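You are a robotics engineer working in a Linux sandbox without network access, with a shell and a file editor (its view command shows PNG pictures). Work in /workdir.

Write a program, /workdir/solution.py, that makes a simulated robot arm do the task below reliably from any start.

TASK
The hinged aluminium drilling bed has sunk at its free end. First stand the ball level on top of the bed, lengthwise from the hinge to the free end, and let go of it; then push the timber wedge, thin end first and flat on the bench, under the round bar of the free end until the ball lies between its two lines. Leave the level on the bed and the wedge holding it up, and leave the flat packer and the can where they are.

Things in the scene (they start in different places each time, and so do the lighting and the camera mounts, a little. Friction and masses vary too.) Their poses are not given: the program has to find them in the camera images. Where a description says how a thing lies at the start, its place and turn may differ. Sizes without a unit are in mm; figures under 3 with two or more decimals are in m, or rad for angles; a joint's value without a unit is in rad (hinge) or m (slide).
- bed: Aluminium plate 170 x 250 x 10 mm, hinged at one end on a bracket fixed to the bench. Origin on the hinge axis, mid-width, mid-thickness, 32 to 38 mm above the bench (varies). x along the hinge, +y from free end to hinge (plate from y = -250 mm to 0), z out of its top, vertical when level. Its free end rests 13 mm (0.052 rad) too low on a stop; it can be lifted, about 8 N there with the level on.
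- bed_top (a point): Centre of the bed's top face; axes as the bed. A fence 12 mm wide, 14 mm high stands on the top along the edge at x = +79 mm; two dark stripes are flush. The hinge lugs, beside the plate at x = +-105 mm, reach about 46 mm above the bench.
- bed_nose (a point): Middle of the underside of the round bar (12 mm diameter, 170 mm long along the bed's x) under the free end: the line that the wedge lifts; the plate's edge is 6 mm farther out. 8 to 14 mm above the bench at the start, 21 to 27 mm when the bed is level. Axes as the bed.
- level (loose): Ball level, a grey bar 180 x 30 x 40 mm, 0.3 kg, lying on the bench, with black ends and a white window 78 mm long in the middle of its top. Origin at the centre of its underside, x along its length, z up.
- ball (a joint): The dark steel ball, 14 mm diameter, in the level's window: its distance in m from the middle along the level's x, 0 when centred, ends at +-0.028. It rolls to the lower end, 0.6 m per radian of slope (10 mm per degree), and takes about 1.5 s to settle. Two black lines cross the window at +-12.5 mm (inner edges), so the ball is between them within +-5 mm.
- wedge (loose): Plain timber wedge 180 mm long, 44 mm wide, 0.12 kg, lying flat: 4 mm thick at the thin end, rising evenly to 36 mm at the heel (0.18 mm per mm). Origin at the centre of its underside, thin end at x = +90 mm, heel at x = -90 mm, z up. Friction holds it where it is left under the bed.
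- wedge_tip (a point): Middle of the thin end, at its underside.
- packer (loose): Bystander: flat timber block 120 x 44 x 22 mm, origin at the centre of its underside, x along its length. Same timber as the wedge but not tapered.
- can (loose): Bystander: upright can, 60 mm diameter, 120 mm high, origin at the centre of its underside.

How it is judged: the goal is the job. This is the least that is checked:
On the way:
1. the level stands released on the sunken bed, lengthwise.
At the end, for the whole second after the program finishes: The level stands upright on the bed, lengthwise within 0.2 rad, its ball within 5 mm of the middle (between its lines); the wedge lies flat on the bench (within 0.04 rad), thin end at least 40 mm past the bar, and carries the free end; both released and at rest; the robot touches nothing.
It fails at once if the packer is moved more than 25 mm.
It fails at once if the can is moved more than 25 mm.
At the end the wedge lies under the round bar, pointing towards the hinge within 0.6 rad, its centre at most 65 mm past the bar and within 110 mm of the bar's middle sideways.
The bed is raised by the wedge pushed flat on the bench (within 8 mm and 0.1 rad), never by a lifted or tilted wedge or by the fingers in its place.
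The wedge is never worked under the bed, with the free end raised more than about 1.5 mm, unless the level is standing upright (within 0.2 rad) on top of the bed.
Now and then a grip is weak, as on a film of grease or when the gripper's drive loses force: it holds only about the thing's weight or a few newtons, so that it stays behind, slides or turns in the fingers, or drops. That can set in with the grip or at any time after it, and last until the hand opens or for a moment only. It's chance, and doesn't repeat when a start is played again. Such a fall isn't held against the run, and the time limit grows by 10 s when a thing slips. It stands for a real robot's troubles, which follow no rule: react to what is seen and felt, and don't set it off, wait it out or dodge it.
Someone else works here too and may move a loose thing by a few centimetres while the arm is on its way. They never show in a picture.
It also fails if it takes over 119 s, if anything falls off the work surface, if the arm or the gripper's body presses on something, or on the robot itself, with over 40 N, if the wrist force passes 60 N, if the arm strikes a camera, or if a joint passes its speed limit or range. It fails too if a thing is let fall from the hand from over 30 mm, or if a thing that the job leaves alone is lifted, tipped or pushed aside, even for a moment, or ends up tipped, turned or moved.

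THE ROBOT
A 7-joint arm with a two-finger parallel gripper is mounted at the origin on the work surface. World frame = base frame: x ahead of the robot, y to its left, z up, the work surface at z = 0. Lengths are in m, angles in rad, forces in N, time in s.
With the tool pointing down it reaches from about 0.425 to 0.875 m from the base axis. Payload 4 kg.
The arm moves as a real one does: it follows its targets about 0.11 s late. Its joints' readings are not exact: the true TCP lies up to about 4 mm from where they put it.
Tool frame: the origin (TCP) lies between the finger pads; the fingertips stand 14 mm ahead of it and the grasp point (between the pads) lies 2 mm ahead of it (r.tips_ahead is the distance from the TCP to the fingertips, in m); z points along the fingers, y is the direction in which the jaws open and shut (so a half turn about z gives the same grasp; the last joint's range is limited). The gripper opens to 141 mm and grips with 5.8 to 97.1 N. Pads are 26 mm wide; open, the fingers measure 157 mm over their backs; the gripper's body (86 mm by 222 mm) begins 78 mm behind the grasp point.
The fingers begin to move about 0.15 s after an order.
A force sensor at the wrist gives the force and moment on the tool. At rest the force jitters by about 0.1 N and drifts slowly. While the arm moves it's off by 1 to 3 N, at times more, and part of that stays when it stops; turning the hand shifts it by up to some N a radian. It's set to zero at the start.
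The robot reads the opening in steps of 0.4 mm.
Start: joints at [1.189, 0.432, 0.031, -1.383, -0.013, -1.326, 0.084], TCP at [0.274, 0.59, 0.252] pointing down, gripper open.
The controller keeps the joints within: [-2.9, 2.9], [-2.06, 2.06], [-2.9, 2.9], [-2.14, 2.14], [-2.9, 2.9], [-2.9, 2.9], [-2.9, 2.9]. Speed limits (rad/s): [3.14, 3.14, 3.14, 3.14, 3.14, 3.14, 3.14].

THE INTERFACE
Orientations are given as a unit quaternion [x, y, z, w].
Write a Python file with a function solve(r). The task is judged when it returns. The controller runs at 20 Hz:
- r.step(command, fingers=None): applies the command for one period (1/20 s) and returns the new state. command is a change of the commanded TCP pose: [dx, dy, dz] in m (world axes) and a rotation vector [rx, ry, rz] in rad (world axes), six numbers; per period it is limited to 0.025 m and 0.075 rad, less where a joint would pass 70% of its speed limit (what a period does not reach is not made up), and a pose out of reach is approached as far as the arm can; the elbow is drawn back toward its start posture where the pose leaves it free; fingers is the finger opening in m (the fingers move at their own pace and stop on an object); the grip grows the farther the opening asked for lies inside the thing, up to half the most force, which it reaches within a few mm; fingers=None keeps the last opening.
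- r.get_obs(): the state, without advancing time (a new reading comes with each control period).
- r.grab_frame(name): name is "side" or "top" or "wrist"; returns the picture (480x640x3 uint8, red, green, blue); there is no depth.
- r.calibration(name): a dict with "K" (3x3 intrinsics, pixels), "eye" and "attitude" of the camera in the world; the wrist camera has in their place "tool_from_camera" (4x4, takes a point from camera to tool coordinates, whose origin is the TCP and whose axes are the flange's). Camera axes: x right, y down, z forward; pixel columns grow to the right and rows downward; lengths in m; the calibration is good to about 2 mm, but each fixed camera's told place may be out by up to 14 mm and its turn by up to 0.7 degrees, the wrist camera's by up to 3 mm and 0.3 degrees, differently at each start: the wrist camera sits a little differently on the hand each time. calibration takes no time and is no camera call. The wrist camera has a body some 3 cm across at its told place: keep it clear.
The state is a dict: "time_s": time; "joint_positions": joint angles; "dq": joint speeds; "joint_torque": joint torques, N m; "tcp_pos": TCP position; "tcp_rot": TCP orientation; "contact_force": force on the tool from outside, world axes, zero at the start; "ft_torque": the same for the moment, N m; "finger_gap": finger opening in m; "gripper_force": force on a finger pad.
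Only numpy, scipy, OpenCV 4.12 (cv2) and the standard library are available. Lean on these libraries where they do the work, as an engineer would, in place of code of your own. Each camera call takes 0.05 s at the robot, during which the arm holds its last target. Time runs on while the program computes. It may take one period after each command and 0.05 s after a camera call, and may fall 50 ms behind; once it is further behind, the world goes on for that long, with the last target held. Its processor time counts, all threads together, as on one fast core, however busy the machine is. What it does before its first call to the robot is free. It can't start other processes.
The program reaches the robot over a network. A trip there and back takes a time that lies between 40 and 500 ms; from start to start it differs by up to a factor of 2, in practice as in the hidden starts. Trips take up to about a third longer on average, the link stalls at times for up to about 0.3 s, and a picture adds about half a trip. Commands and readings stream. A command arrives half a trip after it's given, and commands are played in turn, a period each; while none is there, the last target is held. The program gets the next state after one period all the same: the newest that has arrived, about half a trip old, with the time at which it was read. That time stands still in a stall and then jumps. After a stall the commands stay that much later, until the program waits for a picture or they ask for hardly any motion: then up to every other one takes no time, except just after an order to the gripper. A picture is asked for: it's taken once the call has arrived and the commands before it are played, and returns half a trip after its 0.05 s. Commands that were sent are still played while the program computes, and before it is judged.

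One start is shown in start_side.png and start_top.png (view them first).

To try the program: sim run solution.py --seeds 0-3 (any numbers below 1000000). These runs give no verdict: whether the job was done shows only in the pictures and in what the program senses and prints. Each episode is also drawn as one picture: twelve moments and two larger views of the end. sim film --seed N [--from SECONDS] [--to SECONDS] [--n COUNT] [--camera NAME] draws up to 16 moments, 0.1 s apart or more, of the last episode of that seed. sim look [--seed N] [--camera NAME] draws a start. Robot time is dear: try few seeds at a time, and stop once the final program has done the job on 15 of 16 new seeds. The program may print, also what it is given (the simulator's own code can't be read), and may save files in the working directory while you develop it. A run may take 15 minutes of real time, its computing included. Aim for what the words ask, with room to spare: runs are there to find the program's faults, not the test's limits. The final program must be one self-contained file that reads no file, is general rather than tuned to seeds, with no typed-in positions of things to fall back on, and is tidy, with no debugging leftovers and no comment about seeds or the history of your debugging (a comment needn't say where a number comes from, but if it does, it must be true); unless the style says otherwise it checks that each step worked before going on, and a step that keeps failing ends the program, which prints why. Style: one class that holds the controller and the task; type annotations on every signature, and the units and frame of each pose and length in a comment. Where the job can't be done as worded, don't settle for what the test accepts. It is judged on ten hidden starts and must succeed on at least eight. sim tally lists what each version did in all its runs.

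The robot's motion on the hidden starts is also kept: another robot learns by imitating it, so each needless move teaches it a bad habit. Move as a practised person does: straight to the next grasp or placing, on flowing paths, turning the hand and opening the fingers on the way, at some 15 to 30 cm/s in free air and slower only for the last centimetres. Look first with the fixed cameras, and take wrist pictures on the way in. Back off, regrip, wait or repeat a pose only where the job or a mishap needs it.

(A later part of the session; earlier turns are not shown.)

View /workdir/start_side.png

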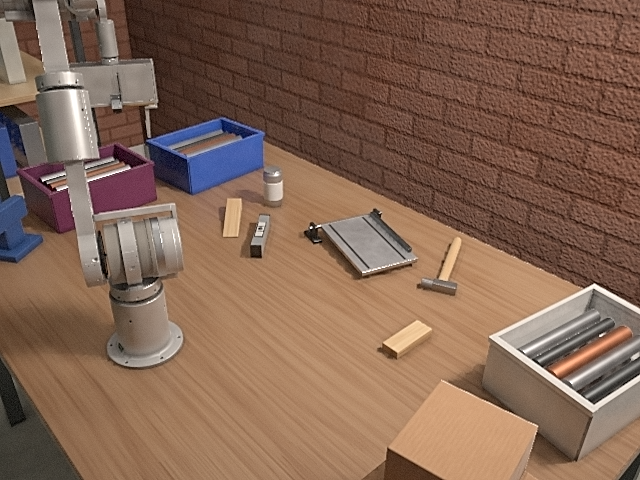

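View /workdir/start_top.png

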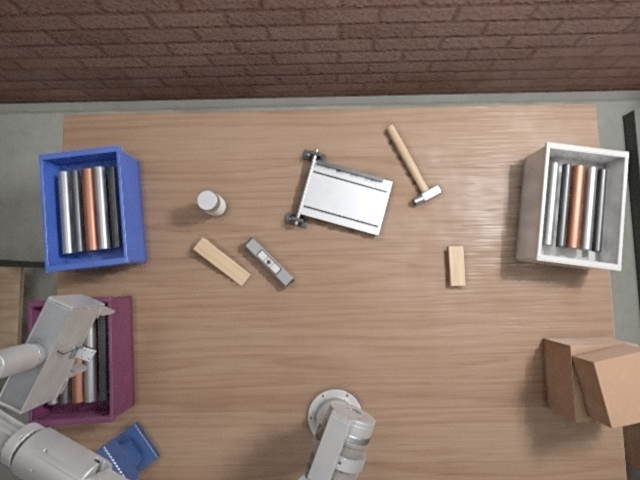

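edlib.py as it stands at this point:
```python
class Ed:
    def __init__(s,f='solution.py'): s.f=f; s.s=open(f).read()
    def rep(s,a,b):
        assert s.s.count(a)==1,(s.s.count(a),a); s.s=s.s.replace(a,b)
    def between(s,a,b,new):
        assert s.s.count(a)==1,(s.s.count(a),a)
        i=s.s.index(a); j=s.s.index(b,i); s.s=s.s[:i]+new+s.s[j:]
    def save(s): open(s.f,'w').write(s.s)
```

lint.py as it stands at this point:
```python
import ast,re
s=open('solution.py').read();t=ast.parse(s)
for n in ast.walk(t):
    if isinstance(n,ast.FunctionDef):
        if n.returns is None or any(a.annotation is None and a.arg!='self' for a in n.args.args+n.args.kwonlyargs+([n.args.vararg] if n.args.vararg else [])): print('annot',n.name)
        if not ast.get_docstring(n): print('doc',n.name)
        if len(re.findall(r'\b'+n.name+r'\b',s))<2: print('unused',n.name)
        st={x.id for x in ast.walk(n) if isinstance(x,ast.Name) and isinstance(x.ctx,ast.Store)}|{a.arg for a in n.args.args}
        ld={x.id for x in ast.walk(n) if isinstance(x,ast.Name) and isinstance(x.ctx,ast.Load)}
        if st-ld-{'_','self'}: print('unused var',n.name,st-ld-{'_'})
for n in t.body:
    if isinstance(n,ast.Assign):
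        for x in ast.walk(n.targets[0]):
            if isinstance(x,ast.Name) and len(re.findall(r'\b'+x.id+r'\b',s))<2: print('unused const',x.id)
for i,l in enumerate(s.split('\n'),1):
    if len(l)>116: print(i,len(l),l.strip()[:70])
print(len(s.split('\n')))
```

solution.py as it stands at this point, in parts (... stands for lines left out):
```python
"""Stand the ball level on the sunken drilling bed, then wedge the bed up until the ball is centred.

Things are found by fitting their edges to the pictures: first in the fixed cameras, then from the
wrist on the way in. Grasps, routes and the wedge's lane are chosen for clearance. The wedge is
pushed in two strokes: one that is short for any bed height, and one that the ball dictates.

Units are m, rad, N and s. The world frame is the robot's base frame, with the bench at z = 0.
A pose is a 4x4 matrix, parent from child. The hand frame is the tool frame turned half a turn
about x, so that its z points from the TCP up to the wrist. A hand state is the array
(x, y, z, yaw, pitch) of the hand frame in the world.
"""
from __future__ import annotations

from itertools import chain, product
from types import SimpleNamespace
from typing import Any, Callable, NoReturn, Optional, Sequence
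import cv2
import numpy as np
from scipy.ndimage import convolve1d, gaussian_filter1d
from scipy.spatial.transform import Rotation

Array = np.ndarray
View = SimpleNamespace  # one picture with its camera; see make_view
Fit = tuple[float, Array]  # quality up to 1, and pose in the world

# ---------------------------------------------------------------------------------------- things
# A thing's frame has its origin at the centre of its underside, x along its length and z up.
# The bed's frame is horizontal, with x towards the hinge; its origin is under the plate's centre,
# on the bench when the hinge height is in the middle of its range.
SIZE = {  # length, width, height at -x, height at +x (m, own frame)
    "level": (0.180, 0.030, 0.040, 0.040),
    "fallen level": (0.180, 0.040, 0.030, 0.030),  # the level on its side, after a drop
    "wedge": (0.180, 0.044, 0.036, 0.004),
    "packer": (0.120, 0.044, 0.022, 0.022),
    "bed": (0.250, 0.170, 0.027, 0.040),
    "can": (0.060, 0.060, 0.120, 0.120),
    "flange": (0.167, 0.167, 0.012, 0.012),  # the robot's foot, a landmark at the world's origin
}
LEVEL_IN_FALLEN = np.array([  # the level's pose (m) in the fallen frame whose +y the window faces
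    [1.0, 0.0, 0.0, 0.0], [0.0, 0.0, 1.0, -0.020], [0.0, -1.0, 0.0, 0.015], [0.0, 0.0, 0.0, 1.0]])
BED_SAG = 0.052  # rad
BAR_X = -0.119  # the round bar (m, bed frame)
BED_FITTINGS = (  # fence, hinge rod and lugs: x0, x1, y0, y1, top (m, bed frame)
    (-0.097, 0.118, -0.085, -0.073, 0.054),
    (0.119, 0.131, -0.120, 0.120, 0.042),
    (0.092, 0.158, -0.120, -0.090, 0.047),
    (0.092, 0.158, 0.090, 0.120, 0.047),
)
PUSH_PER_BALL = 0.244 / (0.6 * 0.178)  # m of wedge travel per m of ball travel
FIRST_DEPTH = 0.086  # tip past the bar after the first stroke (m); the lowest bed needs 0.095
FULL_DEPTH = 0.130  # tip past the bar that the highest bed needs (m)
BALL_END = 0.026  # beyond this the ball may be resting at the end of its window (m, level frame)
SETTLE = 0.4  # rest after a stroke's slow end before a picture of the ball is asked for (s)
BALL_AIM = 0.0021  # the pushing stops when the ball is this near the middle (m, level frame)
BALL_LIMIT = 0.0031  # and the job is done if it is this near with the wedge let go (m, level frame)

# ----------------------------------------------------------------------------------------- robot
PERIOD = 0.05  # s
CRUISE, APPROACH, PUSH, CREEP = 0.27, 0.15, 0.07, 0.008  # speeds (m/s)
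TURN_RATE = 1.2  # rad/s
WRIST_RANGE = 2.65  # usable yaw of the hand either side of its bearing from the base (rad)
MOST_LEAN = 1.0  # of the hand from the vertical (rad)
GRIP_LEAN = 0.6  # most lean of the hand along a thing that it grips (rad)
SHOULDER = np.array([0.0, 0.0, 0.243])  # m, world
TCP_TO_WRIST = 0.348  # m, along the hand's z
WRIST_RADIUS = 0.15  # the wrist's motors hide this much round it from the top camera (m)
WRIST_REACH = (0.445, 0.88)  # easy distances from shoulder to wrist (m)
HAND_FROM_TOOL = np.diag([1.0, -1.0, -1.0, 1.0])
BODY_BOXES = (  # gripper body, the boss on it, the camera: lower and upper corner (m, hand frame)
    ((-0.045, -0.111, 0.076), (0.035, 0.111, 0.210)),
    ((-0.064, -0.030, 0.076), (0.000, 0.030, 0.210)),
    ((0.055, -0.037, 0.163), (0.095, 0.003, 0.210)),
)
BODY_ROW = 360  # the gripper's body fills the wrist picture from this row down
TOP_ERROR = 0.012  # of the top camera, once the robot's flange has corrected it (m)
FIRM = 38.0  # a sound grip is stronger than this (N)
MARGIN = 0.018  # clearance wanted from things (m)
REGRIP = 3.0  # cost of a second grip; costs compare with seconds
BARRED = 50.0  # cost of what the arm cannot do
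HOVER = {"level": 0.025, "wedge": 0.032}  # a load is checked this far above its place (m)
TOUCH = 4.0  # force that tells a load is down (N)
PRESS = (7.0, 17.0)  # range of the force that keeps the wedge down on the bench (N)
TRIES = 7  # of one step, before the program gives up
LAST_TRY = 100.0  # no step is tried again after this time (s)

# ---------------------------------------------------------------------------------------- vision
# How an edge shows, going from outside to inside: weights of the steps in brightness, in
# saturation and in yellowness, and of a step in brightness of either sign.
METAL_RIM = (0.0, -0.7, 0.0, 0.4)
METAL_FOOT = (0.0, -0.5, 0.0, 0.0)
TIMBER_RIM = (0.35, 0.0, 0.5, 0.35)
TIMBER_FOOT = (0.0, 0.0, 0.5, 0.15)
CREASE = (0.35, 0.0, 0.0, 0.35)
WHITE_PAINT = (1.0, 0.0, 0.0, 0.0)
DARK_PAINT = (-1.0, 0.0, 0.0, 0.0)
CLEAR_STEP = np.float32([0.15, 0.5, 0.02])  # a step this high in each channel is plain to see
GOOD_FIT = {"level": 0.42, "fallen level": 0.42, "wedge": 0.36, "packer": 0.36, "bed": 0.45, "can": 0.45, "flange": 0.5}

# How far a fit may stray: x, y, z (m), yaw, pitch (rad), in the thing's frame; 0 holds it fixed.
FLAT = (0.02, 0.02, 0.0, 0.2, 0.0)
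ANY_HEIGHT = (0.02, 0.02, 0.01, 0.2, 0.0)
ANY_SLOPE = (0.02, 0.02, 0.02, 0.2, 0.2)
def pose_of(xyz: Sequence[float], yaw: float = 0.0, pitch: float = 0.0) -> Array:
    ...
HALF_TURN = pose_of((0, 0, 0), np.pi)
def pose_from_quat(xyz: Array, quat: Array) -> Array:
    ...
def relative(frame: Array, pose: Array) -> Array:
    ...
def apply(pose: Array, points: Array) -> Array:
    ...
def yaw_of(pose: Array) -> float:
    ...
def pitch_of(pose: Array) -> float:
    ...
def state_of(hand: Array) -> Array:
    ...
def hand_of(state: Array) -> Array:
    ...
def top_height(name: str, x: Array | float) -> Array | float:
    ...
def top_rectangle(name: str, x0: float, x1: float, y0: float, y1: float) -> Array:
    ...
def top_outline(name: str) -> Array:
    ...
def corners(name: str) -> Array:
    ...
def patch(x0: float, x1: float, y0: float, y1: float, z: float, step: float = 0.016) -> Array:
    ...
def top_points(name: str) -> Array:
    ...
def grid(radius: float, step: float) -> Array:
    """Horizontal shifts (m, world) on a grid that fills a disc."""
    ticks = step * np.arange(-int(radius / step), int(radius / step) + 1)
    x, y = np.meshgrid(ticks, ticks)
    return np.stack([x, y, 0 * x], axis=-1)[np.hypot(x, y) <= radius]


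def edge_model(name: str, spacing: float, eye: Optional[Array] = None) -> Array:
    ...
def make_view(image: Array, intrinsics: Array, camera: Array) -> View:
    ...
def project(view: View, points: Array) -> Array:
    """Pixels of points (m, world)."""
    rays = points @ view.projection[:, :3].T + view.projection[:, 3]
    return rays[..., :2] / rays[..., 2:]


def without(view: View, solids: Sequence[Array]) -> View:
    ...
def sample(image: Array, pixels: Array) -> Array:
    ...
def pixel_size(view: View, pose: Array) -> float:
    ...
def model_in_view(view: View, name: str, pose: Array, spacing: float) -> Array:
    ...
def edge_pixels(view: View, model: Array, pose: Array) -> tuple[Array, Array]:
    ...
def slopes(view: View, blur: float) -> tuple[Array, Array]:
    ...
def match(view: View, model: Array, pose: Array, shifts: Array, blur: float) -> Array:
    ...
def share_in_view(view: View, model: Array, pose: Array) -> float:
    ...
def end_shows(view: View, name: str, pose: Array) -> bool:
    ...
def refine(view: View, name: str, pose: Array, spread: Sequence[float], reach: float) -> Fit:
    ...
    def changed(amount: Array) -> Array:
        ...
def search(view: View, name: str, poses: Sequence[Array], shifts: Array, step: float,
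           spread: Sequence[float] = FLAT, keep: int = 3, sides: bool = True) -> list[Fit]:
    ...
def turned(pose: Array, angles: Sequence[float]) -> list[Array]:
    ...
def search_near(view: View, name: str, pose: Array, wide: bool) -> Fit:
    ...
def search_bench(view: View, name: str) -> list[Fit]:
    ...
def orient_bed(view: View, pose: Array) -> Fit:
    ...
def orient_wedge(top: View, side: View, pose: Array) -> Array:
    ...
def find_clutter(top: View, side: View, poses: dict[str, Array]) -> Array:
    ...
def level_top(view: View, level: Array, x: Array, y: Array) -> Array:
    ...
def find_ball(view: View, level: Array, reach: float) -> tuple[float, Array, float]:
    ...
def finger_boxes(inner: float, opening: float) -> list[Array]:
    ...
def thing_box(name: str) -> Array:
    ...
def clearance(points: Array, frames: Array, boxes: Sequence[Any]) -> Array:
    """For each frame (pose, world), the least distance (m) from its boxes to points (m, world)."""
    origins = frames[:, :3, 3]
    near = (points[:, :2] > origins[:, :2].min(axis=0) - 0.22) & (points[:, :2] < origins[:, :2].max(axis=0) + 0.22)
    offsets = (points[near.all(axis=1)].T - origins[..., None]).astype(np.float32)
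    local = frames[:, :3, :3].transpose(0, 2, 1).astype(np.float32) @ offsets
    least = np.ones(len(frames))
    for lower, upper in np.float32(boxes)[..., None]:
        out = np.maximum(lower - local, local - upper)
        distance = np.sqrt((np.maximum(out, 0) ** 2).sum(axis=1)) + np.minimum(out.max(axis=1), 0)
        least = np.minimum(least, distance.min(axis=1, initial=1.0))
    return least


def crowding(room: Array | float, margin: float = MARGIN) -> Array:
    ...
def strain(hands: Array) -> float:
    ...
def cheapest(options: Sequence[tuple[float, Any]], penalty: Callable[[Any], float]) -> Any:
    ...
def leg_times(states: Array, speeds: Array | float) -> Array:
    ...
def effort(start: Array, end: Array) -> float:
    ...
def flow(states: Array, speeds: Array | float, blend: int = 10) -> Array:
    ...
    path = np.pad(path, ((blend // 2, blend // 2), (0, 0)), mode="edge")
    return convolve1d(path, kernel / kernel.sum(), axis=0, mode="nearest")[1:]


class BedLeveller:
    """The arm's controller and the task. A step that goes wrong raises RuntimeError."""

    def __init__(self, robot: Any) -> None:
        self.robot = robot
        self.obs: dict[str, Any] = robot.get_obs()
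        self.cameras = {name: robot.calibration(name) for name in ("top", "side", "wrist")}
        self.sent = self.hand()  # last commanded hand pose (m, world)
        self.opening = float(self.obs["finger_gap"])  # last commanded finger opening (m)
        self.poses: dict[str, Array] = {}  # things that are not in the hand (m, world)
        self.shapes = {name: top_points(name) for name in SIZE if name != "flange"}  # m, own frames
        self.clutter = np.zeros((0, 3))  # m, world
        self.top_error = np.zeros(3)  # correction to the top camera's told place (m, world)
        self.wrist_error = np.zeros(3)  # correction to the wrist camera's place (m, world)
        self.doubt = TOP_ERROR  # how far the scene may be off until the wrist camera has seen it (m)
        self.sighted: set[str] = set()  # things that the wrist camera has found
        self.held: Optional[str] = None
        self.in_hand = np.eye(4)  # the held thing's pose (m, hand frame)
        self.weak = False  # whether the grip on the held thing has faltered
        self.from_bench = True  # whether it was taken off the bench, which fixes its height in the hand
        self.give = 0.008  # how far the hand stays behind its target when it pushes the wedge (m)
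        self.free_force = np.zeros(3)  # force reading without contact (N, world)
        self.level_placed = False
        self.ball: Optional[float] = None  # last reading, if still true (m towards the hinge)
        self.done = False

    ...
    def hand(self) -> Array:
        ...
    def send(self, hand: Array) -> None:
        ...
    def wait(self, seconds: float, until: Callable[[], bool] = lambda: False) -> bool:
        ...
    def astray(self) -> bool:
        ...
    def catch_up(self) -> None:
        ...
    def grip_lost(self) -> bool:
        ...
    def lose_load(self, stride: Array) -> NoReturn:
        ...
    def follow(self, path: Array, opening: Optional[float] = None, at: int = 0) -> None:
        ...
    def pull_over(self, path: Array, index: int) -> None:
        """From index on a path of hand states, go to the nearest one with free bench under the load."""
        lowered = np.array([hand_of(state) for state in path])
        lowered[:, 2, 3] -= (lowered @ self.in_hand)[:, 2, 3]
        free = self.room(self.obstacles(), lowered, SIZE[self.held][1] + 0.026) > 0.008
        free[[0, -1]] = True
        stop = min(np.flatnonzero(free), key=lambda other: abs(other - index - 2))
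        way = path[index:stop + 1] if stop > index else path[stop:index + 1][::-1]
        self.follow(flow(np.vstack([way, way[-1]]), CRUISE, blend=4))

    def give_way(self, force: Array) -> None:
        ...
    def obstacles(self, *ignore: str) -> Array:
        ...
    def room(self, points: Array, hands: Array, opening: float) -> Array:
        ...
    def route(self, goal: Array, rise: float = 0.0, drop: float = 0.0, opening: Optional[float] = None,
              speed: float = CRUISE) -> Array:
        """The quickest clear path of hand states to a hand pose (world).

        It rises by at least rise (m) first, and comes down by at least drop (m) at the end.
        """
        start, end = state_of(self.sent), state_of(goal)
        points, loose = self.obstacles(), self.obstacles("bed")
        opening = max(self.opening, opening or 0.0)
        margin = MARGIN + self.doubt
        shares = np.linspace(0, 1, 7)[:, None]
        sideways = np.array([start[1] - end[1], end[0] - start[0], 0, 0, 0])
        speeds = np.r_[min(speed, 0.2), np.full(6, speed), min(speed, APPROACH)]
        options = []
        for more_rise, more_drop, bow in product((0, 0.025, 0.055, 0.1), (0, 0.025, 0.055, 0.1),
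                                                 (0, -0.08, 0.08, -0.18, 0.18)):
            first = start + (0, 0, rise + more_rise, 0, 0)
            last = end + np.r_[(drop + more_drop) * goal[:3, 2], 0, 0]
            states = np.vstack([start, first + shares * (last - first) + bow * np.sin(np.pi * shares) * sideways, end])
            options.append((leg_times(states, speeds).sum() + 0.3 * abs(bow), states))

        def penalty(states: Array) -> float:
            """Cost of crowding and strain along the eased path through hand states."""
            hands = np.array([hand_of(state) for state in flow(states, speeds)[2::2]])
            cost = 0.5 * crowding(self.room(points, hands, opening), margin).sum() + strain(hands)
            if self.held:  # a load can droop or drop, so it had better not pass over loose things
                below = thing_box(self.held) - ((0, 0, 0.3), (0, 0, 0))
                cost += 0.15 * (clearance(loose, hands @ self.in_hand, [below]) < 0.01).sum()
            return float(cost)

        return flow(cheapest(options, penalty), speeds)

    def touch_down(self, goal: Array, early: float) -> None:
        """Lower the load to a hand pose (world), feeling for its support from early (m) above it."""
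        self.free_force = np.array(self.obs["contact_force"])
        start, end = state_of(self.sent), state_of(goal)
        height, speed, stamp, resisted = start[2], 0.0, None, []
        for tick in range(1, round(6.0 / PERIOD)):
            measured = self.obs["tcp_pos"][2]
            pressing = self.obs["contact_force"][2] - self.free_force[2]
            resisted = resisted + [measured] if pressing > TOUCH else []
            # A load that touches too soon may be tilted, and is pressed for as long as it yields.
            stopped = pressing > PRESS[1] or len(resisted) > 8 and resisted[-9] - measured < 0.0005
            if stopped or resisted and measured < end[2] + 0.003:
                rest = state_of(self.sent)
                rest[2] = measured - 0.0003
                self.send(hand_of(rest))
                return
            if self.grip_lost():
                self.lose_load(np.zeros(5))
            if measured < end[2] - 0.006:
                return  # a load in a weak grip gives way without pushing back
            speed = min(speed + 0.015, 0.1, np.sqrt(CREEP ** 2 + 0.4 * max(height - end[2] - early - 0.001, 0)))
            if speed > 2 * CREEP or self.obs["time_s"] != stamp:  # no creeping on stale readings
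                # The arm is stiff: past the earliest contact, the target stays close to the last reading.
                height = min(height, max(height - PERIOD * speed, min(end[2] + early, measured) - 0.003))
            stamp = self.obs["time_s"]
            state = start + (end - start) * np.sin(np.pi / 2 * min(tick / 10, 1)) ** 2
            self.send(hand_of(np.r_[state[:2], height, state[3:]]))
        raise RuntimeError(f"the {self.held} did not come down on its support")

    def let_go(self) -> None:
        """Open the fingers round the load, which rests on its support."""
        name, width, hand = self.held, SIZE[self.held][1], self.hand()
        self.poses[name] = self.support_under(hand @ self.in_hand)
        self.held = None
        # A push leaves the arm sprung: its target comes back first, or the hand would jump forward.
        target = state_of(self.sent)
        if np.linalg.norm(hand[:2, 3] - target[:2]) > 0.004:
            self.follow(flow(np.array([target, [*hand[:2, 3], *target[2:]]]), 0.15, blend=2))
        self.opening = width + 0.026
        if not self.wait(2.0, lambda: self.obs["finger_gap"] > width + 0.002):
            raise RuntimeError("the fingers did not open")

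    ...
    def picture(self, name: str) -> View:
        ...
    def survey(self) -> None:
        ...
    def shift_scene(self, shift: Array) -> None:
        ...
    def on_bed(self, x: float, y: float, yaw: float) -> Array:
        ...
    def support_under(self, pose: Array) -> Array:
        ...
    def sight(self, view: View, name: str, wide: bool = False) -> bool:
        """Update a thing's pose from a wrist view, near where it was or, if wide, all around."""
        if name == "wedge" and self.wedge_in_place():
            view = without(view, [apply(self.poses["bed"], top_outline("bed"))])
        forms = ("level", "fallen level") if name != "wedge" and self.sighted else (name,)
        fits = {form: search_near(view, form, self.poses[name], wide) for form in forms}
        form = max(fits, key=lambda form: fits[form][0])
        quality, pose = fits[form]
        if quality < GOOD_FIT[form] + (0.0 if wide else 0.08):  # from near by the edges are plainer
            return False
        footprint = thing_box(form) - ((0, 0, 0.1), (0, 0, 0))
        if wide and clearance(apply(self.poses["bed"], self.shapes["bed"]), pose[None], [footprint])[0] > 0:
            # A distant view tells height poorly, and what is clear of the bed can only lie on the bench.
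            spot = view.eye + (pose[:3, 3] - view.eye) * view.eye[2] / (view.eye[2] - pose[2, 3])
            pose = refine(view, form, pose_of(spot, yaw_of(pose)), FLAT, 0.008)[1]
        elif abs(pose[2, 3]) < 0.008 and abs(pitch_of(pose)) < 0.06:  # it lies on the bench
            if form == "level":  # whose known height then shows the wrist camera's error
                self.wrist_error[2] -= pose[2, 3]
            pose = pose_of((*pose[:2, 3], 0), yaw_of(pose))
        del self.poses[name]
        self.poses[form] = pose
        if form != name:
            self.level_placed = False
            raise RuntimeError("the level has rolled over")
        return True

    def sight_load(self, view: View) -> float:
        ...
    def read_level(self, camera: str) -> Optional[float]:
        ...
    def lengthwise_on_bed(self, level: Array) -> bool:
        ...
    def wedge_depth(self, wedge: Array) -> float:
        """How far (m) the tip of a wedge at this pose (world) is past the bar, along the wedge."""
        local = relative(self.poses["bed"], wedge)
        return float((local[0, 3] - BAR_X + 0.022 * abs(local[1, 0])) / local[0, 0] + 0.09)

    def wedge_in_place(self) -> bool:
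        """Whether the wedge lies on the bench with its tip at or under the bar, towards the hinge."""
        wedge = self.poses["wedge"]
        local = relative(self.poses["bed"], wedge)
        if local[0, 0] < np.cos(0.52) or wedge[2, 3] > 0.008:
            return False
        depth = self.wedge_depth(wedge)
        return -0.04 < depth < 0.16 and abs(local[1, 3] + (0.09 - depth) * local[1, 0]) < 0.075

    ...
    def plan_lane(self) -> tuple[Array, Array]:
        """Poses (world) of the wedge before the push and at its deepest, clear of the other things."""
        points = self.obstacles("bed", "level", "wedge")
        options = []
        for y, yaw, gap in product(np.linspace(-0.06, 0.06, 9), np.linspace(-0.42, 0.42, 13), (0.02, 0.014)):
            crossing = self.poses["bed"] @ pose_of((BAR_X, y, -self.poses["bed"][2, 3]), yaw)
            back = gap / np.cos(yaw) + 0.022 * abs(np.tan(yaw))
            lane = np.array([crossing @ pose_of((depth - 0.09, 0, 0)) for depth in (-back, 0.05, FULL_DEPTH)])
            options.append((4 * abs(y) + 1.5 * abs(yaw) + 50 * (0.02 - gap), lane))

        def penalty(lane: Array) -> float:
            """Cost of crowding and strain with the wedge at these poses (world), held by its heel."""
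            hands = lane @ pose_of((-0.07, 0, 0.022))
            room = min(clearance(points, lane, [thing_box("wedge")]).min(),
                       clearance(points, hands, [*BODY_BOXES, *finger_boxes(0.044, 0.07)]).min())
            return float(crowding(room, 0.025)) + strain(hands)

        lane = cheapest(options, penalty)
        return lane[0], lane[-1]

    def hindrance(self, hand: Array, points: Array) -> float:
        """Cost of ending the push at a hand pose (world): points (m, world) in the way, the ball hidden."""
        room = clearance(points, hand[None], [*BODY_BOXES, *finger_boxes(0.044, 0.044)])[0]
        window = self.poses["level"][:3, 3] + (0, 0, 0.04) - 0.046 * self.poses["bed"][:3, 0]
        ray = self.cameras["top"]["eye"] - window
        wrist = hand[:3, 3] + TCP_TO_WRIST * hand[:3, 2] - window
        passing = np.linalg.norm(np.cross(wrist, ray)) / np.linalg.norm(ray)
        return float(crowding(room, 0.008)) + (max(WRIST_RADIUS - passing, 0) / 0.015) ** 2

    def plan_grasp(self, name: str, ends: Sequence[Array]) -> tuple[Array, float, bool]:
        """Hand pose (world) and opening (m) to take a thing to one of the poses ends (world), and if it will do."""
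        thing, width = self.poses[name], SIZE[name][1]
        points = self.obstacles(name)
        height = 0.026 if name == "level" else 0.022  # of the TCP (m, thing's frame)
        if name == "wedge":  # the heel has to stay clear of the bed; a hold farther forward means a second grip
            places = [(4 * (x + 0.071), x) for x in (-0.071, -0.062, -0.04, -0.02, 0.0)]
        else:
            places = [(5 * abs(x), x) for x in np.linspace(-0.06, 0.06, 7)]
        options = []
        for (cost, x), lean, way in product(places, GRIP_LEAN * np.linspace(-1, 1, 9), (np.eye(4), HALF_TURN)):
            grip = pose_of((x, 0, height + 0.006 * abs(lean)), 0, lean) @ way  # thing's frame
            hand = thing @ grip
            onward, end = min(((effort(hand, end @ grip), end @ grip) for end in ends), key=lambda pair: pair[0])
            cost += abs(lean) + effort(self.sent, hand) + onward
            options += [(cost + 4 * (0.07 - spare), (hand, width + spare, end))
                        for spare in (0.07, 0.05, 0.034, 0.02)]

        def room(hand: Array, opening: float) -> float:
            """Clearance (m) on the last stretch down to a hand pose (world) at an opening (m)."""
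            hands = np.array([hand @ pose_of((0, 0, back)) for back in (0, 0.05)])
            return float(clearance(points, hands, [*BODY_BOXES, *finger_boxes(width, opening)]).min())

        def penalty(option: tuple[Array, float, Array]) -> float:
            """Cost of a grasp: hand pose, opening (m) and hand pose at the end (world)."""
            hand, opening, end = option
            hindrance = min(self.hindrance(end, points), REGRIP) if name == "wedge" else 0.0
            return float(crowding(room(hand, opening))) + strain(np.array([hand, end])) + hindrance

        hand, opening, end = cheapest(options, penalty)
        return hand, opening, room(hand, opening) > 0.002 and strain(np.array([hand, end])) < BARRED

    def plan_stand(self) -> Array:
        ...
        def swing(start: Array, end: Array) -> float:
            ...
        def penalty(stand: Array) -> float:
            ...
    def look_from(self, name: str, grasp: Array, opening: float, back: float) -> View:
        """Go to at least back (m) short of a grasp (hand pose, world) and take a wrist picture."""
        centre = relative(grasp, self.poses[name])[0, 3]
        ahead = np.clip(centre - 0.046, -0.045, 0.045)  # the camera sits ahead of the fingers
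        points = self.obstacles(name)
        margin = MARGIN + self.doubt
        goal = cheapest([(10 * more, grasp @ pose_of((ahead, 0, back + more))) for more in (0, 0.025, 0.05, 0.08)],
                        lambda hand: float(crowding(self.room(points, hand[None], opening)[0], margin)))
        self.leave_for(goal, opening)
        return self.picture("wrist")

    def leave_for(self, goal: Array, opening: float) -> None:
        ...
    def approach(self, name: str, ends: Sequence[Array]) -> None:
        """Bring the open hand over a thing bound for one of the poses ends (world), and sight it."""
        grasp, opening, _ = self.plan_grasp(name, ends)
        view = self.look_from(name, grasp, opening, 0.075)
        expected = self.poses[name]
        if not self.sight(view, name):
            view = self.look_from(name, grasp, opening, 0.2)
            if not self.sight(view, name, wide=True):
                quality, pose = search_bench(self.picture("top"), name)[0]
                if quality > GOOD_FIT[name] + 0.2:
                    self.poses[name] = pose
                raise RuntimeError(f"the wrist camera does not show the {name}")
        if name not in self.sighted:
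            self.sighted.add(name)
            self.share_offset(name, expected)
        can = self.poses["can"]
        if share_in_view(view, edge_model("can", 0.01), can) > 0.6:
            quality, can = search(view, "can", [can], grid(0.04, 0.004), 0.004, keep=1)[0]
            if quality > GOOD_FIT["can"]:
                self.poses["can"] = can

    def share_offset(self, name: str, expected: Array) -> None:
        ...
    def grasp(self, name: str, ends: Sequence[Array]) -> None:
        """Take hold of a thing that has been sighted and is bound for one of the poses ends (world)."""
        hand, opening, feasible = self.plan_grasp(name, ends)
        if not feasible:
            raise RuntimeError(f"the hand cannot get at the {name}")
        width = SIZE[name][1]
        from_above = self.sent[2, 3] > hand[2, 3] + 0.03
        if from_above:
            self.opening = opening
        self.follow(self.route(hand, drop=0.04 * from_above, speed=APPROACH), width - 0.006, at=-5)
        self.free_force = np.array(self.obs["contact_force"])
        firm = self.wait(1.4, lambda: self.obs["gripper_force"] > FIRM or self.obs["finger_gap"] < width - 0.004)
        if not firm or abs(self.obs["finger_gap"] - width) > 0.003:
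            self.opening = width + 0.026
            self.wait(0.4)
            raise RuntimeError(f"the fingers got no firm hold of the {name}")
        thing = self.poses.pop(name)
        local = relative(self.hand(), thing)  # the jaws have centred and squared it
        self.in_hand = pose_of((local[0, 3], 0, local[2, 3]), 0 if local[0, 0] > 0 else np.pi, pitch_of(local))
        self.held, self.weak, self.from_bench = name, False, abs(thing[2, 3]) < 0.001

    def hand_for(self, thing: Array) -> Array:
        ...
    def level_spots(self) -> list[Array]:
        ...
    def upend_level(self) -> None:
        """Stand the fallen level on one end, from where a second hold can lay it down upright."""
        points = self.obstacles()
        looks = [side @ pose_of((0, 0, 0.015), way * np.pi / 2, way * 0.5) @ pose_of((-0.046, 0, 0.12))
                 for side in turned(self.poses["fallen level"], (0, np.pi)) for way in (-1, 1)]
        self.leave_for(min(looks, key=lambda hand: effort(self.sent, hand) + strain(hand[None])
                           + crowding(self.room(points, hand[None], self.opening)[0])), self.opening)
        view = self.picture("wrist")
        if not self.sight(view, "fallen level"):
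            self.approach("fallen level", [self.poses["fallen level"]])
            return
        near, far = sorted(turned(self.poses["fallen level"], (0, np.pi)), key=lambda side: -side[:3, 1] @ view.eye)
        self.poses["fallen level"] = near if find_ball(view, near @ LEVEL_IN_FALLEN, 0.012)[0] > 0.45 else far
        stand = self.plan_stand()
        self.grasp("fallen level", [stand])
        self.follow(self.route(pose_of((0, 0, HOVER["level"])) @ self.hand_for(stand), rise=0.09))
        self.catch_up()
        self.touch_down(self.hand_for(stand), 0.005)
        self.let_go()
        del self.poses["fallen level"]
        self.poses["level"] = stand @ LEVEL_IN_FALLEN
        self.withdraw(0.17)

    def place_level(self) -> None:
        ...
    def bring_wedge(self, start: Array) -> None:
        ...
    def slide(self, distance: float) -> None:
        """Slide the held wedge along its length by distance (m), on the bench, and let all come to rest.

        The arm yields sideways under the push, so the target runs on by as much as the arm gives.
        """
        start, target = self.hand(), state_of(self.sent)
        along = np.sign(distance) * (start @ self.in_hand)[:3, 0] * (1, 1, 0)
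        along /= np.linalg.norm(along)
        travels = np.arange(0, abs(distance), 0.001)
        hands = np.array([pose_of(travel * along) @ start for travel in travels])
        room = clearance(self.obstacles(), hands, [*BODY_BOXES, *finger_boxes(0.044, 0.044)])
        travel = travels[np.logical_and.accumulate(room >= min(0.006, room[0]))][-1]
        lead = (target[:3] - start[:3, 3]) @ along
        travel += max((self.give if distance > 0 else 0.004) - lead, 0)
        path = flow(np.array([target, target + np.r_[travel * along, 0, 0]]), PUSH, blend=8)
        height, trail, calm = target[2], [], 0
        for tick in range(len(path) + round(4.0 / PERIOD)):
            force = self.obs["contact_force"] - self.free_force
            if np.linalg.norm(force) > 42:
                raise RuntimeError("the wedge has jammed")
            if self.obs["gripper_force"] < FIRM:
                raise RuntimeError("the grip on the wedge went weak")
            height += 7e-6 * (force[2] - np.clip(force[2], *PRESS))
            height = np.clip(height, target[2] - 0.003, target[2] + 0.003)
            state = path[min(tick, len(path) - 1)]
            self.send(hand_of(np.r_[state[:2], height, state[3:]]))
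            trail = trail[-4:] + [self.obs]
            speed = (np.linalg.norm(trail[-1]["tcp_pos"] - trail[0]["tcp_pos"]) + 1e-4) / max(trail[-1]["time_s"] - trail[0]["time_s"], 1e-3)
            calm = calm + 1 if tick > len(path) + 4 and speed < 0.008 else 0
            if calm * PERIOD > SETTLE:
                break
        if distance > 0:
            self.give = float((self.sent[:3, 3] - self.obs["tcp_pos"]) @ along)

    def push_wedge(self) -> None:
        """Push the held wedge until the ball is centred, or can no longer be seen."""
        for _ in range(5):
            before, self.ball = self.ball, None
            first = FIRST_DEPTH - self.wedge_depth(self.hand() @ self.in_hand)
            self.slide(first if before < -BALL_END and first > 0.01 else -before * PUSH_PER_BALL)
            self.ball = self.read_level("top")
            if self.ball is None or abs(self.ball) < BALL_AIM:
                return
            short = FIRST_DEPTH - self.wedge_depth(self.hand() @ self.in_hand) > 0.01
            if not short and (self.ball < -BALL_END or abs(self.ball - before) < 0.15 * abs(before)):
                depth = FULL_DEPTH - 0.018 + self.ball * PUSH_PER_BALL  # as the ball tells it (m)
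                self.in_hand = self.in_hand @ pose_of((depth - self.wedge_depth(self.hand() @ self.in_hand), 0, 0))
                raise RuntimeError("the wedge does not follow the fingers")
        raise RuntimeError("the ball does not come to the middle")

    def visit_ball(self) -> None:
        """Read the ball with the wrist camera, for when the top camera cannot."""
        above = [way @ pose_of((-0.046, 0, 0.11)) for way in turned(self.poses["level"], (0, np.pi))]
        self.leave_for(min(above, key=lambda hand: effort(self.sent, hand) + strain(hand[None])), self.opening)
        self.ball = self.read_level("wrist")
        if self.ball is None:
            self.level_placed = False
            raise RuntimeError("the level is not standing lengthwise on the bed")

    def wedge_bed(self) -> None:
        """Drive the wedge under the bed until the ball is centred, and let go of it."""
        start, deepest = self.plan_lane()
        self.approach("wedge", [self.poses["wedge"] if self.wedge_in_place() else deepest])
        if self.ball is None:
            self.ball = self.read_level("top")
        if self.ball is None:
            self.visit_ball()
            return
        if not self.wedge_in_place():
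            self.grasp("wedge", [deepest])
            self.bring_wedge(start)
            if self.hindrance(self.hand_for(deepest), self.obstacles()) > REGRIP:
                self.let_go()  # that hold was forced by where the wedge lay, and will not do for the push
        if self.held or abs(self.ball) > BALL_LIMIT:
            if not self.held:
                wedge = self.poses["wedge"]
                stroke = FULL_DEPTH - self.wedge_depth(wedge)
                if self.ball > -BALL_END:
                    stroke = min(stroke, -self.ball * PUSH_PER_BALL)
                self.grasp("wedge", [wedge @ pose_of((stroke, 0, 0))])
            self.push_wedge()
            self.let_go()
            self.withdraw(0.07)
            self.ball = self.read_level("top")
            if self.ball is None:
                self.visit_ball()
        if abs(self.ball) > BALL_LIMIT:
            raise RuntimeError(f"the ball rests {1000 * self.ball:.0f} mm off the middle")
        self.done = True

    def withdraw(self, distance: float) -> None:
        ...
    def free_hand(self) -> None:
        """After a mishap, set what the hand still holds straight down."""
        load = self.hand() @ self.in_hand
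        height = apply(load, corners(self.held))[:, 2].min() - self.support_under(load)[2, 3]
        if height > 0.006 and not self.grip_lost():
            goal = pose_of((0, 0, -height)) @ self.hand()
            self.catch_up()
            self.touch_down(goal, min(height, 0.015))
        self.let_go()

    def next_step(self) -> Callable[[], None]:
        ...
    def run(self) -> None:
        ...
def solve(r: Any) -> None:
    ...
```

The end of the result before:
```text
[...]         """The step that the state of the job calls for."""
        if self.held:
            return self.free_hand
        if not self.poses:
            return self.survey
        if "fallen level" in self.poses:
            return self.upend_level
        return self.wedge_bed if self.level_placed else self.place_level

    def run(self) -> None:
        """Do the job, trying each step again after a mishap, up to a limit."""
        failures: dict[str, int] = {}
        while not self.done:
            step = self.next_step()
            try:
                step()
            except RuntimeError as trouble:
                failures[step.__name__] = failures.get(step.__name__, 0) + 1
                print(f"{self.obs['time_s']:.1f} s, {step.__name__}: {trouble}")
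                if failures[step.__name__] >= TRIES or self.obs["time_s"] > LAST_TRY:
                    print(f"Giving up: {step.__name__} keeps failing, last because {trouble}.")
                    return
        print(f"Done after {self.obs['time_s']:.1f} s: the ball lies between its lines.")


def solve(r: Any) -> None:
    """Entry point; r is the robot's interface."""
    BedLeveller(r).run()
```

```bash
cd /workdir && cat > e27.py <<'E'
from edlib import Ed
import re
e=Ed()
e.s=e.s.replace('"fallen level"','FALLEN')
e.rep('''SIZE = {  # length''','''FALLEN = "fallen level"  # the level on its side, after a drop
SIZE = {  # length''')
e.rep('''0.030, 0.030),  # the level on its side, after a drop
''','''0.030, 0.030),
''')
e.rep('''pushed in two strokes: one that is short for any bed height, and one that the ball dictates.
''','''pushed in two strokes: one that is short for any bed height, and one that the ball dictates.
After a mishap the hand sets down what it holds, and the step starts again from what is seen.
''')
e.rep('''BED_SAG = 0.052  # rad
''','''WEDGE_WIDTH = SIZE["wedge"][1]  # m
TIP_X, HEEL_X = 0.090, -0.071  # the wedge's tip, and where it is held to push it (m, wedge frame)
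BED_SAG = 0.052  # rad
''')
e.rep('''BODY_ROW = 360 ''','''LOOK_X = 0.046  # the wrist camera has a good view of a thing centred here (m, hand frame)
BODY_ROW = 360 ''')
e.rep('''TOUCH = 4.0  # force that tells a load is down (N)
''','''TOUCH, HARD_TOUCH = 4.0, 14.0  # forces that tell a load is down: where expected, and anywhere (N)
''')
e.rep('''MARGIN = 0.018 ''','''RELEASE = 0.026  # the fingers let go by opening this much (m)
MARGIN = 0.018 ''')
e.rep("SIZE[self.held][1] + 0.026)","SIZE[self.held][1] + RELEASE)")
e.s=e.s.replace("width + 0.026","width + RELEASE")
e.rep("stopped = pressing > PRESS[1] or len(resisted) > 8 and resisted[-9] - measured < 0.0005","stopped = pressing > HARD_TOUCH or (len(resisted) > 8 and resisted[-9] - measured < 0.0005)")
e.rep("if stopped or resisted and measured < end[2] + 0.003:","if stopped or (resisted and measured < end[2] + 0.003):")
e.rep('''        height, speed, stamp, resisted = start[2], 0.0, None, []
''','''        height, speed, stamp = start[2], 0.0, None  # target z (m, world), m/s, time of the last reading (s)
        resisted: list[float] = []  # measured z (m, world) since the load met resistance
''')
e.rep('''            states = np.vstack([start, first + shares * (last - first) + bow * np.sin(np.pi * shares) * sideways, end])
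''','''            across = first + shares * (last - first) + bow * np.sin(np.pi * shares) * sideways
            states = np.vstack([start, across, end])
''')
e.rep('''            speed = (np.linalg.norm(trail[-1]["tcp_pos"] - trail[0]["tcp_pos"]) + 1e-4) / max(trail[-1]["time_s"] - trail[0]["time_s"], 1e-3)
            calm = calm + 1 if tick > len(path) + 4 and speed < 0.008 else 0
''','''            moved, elapsed = (trail[-1][key] - trail[0][key] for key in ("tcp_pos", "time_s"))  # m, s
            still = np.linalg.norm(moved) + 0.0001 < CREEP * elapsed
            calm = calm + 1 if still and tick > len(path) + 4 else 0
''')
e.rep('''        height, trail, calm = target[2], [], 0
''','''        height, trail, calm = target[2], [], 0  # target z (m, world), last readings, periods at rest
''')
e.rep('''            height += 7e-6 * (force[2] - np.clip(force[2], *PRESS))
''','''            height += 7e-6 * (force[2] - np.clip(force[2], *PRESS))  # m per N and period
''')
e.rep('''        lead = (target[:3] - start[:3, 3]) @ along
''','''        lead = (target[:3] - start[:3, 3]) @ along  # of the target over the hand (m)
''')
e.rep("travels = np.arange(0, abs(distance), 0.001)\n","travels = np.arange(0, abs(distance), 0.001)  # m; the stroke ends early if the hand would run out of room\n")
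e.rep("self.sighted: set[str] = set()  # things that the wrist camera has found",'self.unsighted = {"level", "wedge"}  # only the fixed cameras have seen these')
e.rep('if name != "wedge" and self.sighted else','if name != "wedge" and name not in self.unsighted else')
e.rep('''        if name not in self.sighted:
            self.sighted.add(name)
''','''        if name in self.unsighted:
            self.unsighted.remove(name)
''')
e.rep('''            self.approach(FALLEN, [self.poses[FALLEN]])
            return
''','''            self.approach(FALLEN, [self.poses[FALLEN]])
            raise RuntimeError("the fallen level had to be looked for")
''')
e.rep('''        points = self.obstacles()
        looks = [side @ pose_of((0, 0, 0.015), way * np.pi / 2, way * 0.5) @ pose_of((-0.046, 0, 0.12))
''','''        points = self.obstacles()
        # A slanting look at one flank tells which way the window faces. Hand poses (m, world):
        looks = [side @ pose_of((0, 0, 0.015), way * np.pi / 2, way * 0.5) @ pose_of((-LOOK_X, 0, 0.12))
''')
e.rep("ahead = np.clip(centre - 0.046, -0.045, 0.045)  # the camera sits ahead of the fingers","ahead = np.clip(centre - LOOK_X, -0.045, 0.045)  # m, hand frame")
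e.rep("centre = relative(grasp, self.poses[name])[0, 3]\n","centre = relative(grasp, self.poses[name])[0, 3]  # m, hand frame\n")
e.rep("above = [way @ pose_of((-0.046, 0, 0.11)) for way in turned(self.poses[\"level\"], (0, np.pi))]","above = [way @ pose_of((-LOOK_X, 0, 0.11)) for way in turned(self.poses[\"level\"], (0, np.pi))]  # m, world")
e.rep("- 0.046 * self.poses[\"bed\"][:3, 0]\n","- 0.046 * self.poses[\"bed\"][:3, 0]  # m, world\n")
e.rep("0.022 * abs(local[1, 0])) / local[0, 0] + 0.09)","WEDGE_WIDTH / 2 * abs(local[1, 0])) / local[0, 0] + TIP_X)")
e.rep("(0.09 - depth) * local","(TIP_X - depth) * local")
e.rep("back = gap / np.cos(yaw) + 0.022 * abs(np.tan(yaw))","back = gap / np.cos(yaw) + WEDGE_WIDTH / 2 * abs(np.tan(yaw))  # tip short of the bar (m)")
e.rep("pose_of((depth - 0.09, 0, 0))","pose_of((depth - TIP_X, 0, 0))")
e.rep("pose_of((-0.07, 0, 0.022))","pose_of((HEEL_X, 0, GRIP_Z[\"wedge\"]))")
e.rep("finger_boxes(0.044, 0.07)","finger_boxes(WEDGE_WIDTH, WEDGE_WIDTH + RELEASE)")
e.s=e.s.replace("finger_boxes(0.044, 0.044)","finger_boxes(WEDGE_WIDTH, WEDGE_WIDTH)")
e.rep('''        height = 0.026 if name == "level" else 0.022  # of the TCP (m, thing's frame)
''','')
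e.rep("pose_of((x, 0, height + 0.006 * abs(lean)), 0, lean) @ way  # thing's frame","pose_of((x, 0, GRIP_Z[name] + 0.006 * abs(lean)), 0, lean) @ way  # m, thing's frame")
e.rep("[(4 * (x + 0.071), x) for x in (-0.071, -0.062","[(4 * (x - HEEL_X), x) for x in (HEEL_X, -0.062")
e.rep('''HOVER = {''','''GRIP_Z = {"level": 0.026, FALLEN: 0.022, "wedge": 0.022}  # of the TCP in an upright grip (m, thing's frame)
HOVER = {''')
e.rep("0 if local[0, 0] > 0 else np.pi, pitch_of(local))","0 if local[0, 0] > 0 else np.pi, pitch_of(local))")
e.rep("depth = FULL_DEPTH - 0.018 + self.ball","depth = USUAL_DEPTH + self.ball")
e.rep('''FULL_DEPTH = 0.130 ''','''USUAL_DEPTH = 0.112  # tip past the bar that a bed of middle height needs (m)
FULL_DEPTH = 0.130 ''')
e.rep('''                stroke = FULL_DEPTH - self.wedge_depth(wedge)
''','''                stroke = FULL_DEPTH - self.wedge_depth(wedge)  # m, along the wedge
''')
e.rep('''            first = FIRST_DEPTH - self.wedge_depth(self.hand() @ self.in_hand)
''','''            first = FIRST_DEPTH - self.wedge_depth(self.hand() @ self.in_hand)  # m, along the wedge
''')
e.rep('''        height = apply(load, corners(self.held))[:, 2].min() - self.support_under(load)[2, 3]
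''','''        height = apply(load, corners(self.held))[:, 2].min() - self.support_under(load)[2, 3]  # m
''')
e.rep('''    def __init__(self, robot: Any) -> None:
''','''    def __init__(self, robot: Any) -> None:
        """Start from the robot's present state, knowing nothing of the scene."""
''')
e.rep('''        """Hand pose (world) and opening (m) to take a thing to one of the poses ends (world), and if it will do."""
''','''        """The best way to take a thing to one of the poses ends (world).

        Returns the hand pose (world), the opening (m) to come in with, and whether it is feasible.
        """
''')
e.s=e.s.replace("(world)","(m, world)").replace("(pose, world)","(pose in m, world)").replace("(hand pose, world)","(hand pose in m, world)").replace("Fit = tuple[float, Array]  # quality up to 1, and pose in the world","Fit = tuple[float, Array]  # quality up to 1, and pose (m, world)")
e.save()
E
python3 e27.py; sed -i 's/len(l)>116/len(l)>118/' lint.py; python3 lint.py; sed -n 1,112p solution.py
```

```text
unused __init__
953 120 clearance(points, hands, [*BODY_BOXES, *finger_boxes(WEDGE_WIDTH, WEDG
1306
"""Stand the ball level on the sunken drilling bed, then wedge the bed up until the ball is centred.

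Things are found by fitting their edges to the pictures: first in the fixed cameras, then from the
wrist on the way in. Grasps, routes and the wedge's lane are chosen for clearance. The wedge is
pushed in two strokes: one that is short for any bed height, and one that the ball dictates.
After a mishap the hand sets down what it holds, and the step starts again from what is seen.

Units are m, rad, N and s. The world frame is the robot's base frame, with the bench at z = 0.
A pose is a 4x4 matrix, parent from child. The hand frame is the tool frame turned half a turn
about x, so that its z points from the TCP up to the wrist. A hand state is the array
(x, y, z, yaw, pitch) of the hand frame in the world.
"""
from __future__ import annotations

from itertools import chain, product
from types import SimpleNamespace
from typing import Any, Callable, NoReturn, Optional, Sequence

import cv2
import numpy as np
from scipy.ndimage import convolve1d, gaussian_filter1d
from scipy.spatial.transform import Rotation

Array = np.ndarray
View = SimpleNamespace  # one picture with its camera; see make_view
Fit = tuple[float, Array]  # quality up to 1, and pose (m, world)

# ---------------------------------------------------------------------------------------- things
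# A thing's frame has its origin at the centre of its underside, x along its length and z up.
# The bed's frame is horizontal, with x towards the hinge; its origin is under the plate's centre,
# on the bench when the hinge height is in the middle of its range.
FALLEN = "fallen level"  # the level on its side, after a drop
SIZE = {  # length, width, height at -x, height at +x (m, own frame)
    "level": (0.180, 0.030, 0.040, 0.040),
    FALLEN: (0.180, 0.040, 0.030, 0.030),
    "wedge": (0.180, 0.044, 0.036, 0.004),
    "packer": (0.120, 0.044, 0.022, 0.022),
    "bed": (0.250, 0.170, 0.027, 0.040),
    "can": (0.060, 0.060, 0.120, 0.120),
    "flange": (0.167, 0.167, 0.012, 0.012),  # the robot's foot, a landmark at the world's origin
}
LEVEL_IN_FALLEN = np.array([  # the level's pose (m) in the fallen frame whose +y the window faces
    [1.0, 0.0, 0.0, 0.0], [0.0, 0.0, 1.0, -0.020], [0.0, -1.0, 0.0, 0.015], [0.0, 0.0, 0.0, 1.0]])
WEDGE_WIDTH = SIZE["wedge"][1]  # m
TIP_X, HEEL_X = 0.090, -0.071  # the wedge's tip, and where it is held to push it (m, wedge frame)
BED_SAG = 0.052  # rad
BAR_X = -0.119  # the round bar (m, bed frame)
BED_FITTINGS = (  # fence, hinge rod and lugs: x0, x1, y0, y1, top (m, bed frame)
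    (-0.097, 0.118, -0.085, -0.073, 0.054),
    (0.119, 0.131, -0.120, 0.120, 0.042),
    (0.092, 0.158, -0.120, -0.090, 0.047),
    (0.092, 0.158, 0.090, 0.120, 0.047),
)
PUSH_PER_BALL = 0.244 / (0.6 * 0.178)  # m of wedge travel per m of ball travel
FIRST_DEPTH = 0.086  # tip past the bar after the first stroke (m); the lowest bed needs 0.095
USUAL_DEPTH = 0.112  # tip past the bar that a bed of middle height needs (m)
FULL_DEPTH = 0.130  # tip past the bar that the highest bed needs (m)
BALL_END = 0.026  # beyond this the ball may be resting at the end of its window (m, level frame)
SETTLE = 0.4  # rest after a stroke's slow end before a picture of the ball is asked for (s)
BALL_AIM = 0.0021  # the pushing stops when the ball is this near the middle (m, level frame)
BALL_LIMIT = 0.0031  # and the job is done if it is this near with the wedge let go (m, level frame)

# ----------------------------------------------------------------------------------------- robot
PERIOD = 0.05  # s
CRUISE, APPROACH, PUSH, CREEP = 0.27, 0.15, 0.07, 0.008  # speeds (m/s)
TURN_RATE = 1.2  # rad/s
WRIST_RANGE = 2.65  # usable yaw of the hand either side of its bearing from the base (rad)
MOST_LEAN = 1.0  # of the hand from the vertical (rad)
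GRIP_LEAN = 0.6  # most lean of the hand along a thing that it grips (rad)
SHOULDER = np.array([0.0, 0.0, 0.243])  # m, world
TCP_TO_WRIST = 0.348  # m, along the hand's z
WRIST_RADIUS = 0.15  # the wrist's motors hide this much round it from the top camera (m)
WRIST_REACH = (0.445, 0.88)  # easy distances from shoulder to wrist (m)
HAND_FROM_TOOL = np.diag([1.0, -1.0, -1.0, 1.0])
BODY_BOXES = (  # gripper body, the boss on it, the camera: lower and upper corner (m, hand frame)
    ((-0.045, -0.111, 0.076), (0.035, 0.111, 0.210)),
    ((-0.064, -0.030, 0.076), (0.000, 0.030, 0.210)),
    ((0.055, -0.037, 0.163), (0.095, 0.003, 0.210)),
)
LOOK_X = 0.046  # the wrist camera has a good view of a thing centred here (m, hand frame)
BODY_ROW = 360  # the gripper's body fills the wrist picture from this row down
TOP_ERROR = 0.012  # of the top camera, once the robot's flange has corrected it (m)
FIRM = 38.0  # a sound grip is stronger than this (N)
RELEASE = 0.026  # the fingers let go by opening this much (m)
MARGIN = 0.018  # clearance wanted from things (m)
REGRIP = 3.0  # cost of a second grip; costs compare with seconds
BARRED = 50.0  # cost of what the arm cannot do
GRIP_Z = {"level": 0.026, FALLEN: 0.022, "wedge": 0.022}  # of the TCP in an upright grip (m, thing's frame)
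HOVER = {"level": 0.025, "wedge": 0.032}  # a load is checked this far above its place (m)
TOUCH, HARD_TOUCH = 4.0, 14.0  # forces that tell a load is down: where expected, and anywhere (N)
PRESS = (7.0, 17.0)  # range of the force that keeps the wedge down on the bench (N)
TRIES = 7  # of one step, before the program gives up
LAST_TRY = 100.0  # no step is tried again after this time (s)

# ---------------------------------------------------------------------------------------- vision
# How an edge shows, going from outside to inside: weights of the steps in brightness, in
# saturation and in yellowness, and of a step in brightness of either sign.
METAL_RIM = (0.0, -0.7, 0.0, 0.4)
METAL_FOOT = (0.0, -0.5, 0.0, 0.0)
TIMBER_RIM = (0.35, 0.0, 0.5, 0.35)
TIMBER_FOOT = (0.0, 0.0, 0.5, 0.15)
CREASE = (0.35, 0.0, 0.0, 0.35)
WHITE_PAINT = (1.0, 0.0, 0.0, 0.0)
DARK_PAINT = (-1.0, 0.0, 0.0, 0.0)
CLEAR_STEP = np.float32([0.15, 0.5, 0.02])  # a step this high in each channel is plain to see
GOOD_FIT = {"level": 0.42, FALLEN: 0.42, "wedge": 0.36, "packer": 0.36, "bed": 0.45, "can": 0.45, "flange": 0.5}

# How far a fit may stray: x, y, z (m), yaw, pitch (rad), in the thing's frame; 0 holds it fixed.
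FLAT = (0.02, 0.02, 0.0, 0.2, 0.0)
ANY_HEIGHT = (0.02, 0.02, 0.01, 0.2, 0.0)
ANY_SLOPE = (0.02, 0.02, 0.02, 0.2, 0.2)
```

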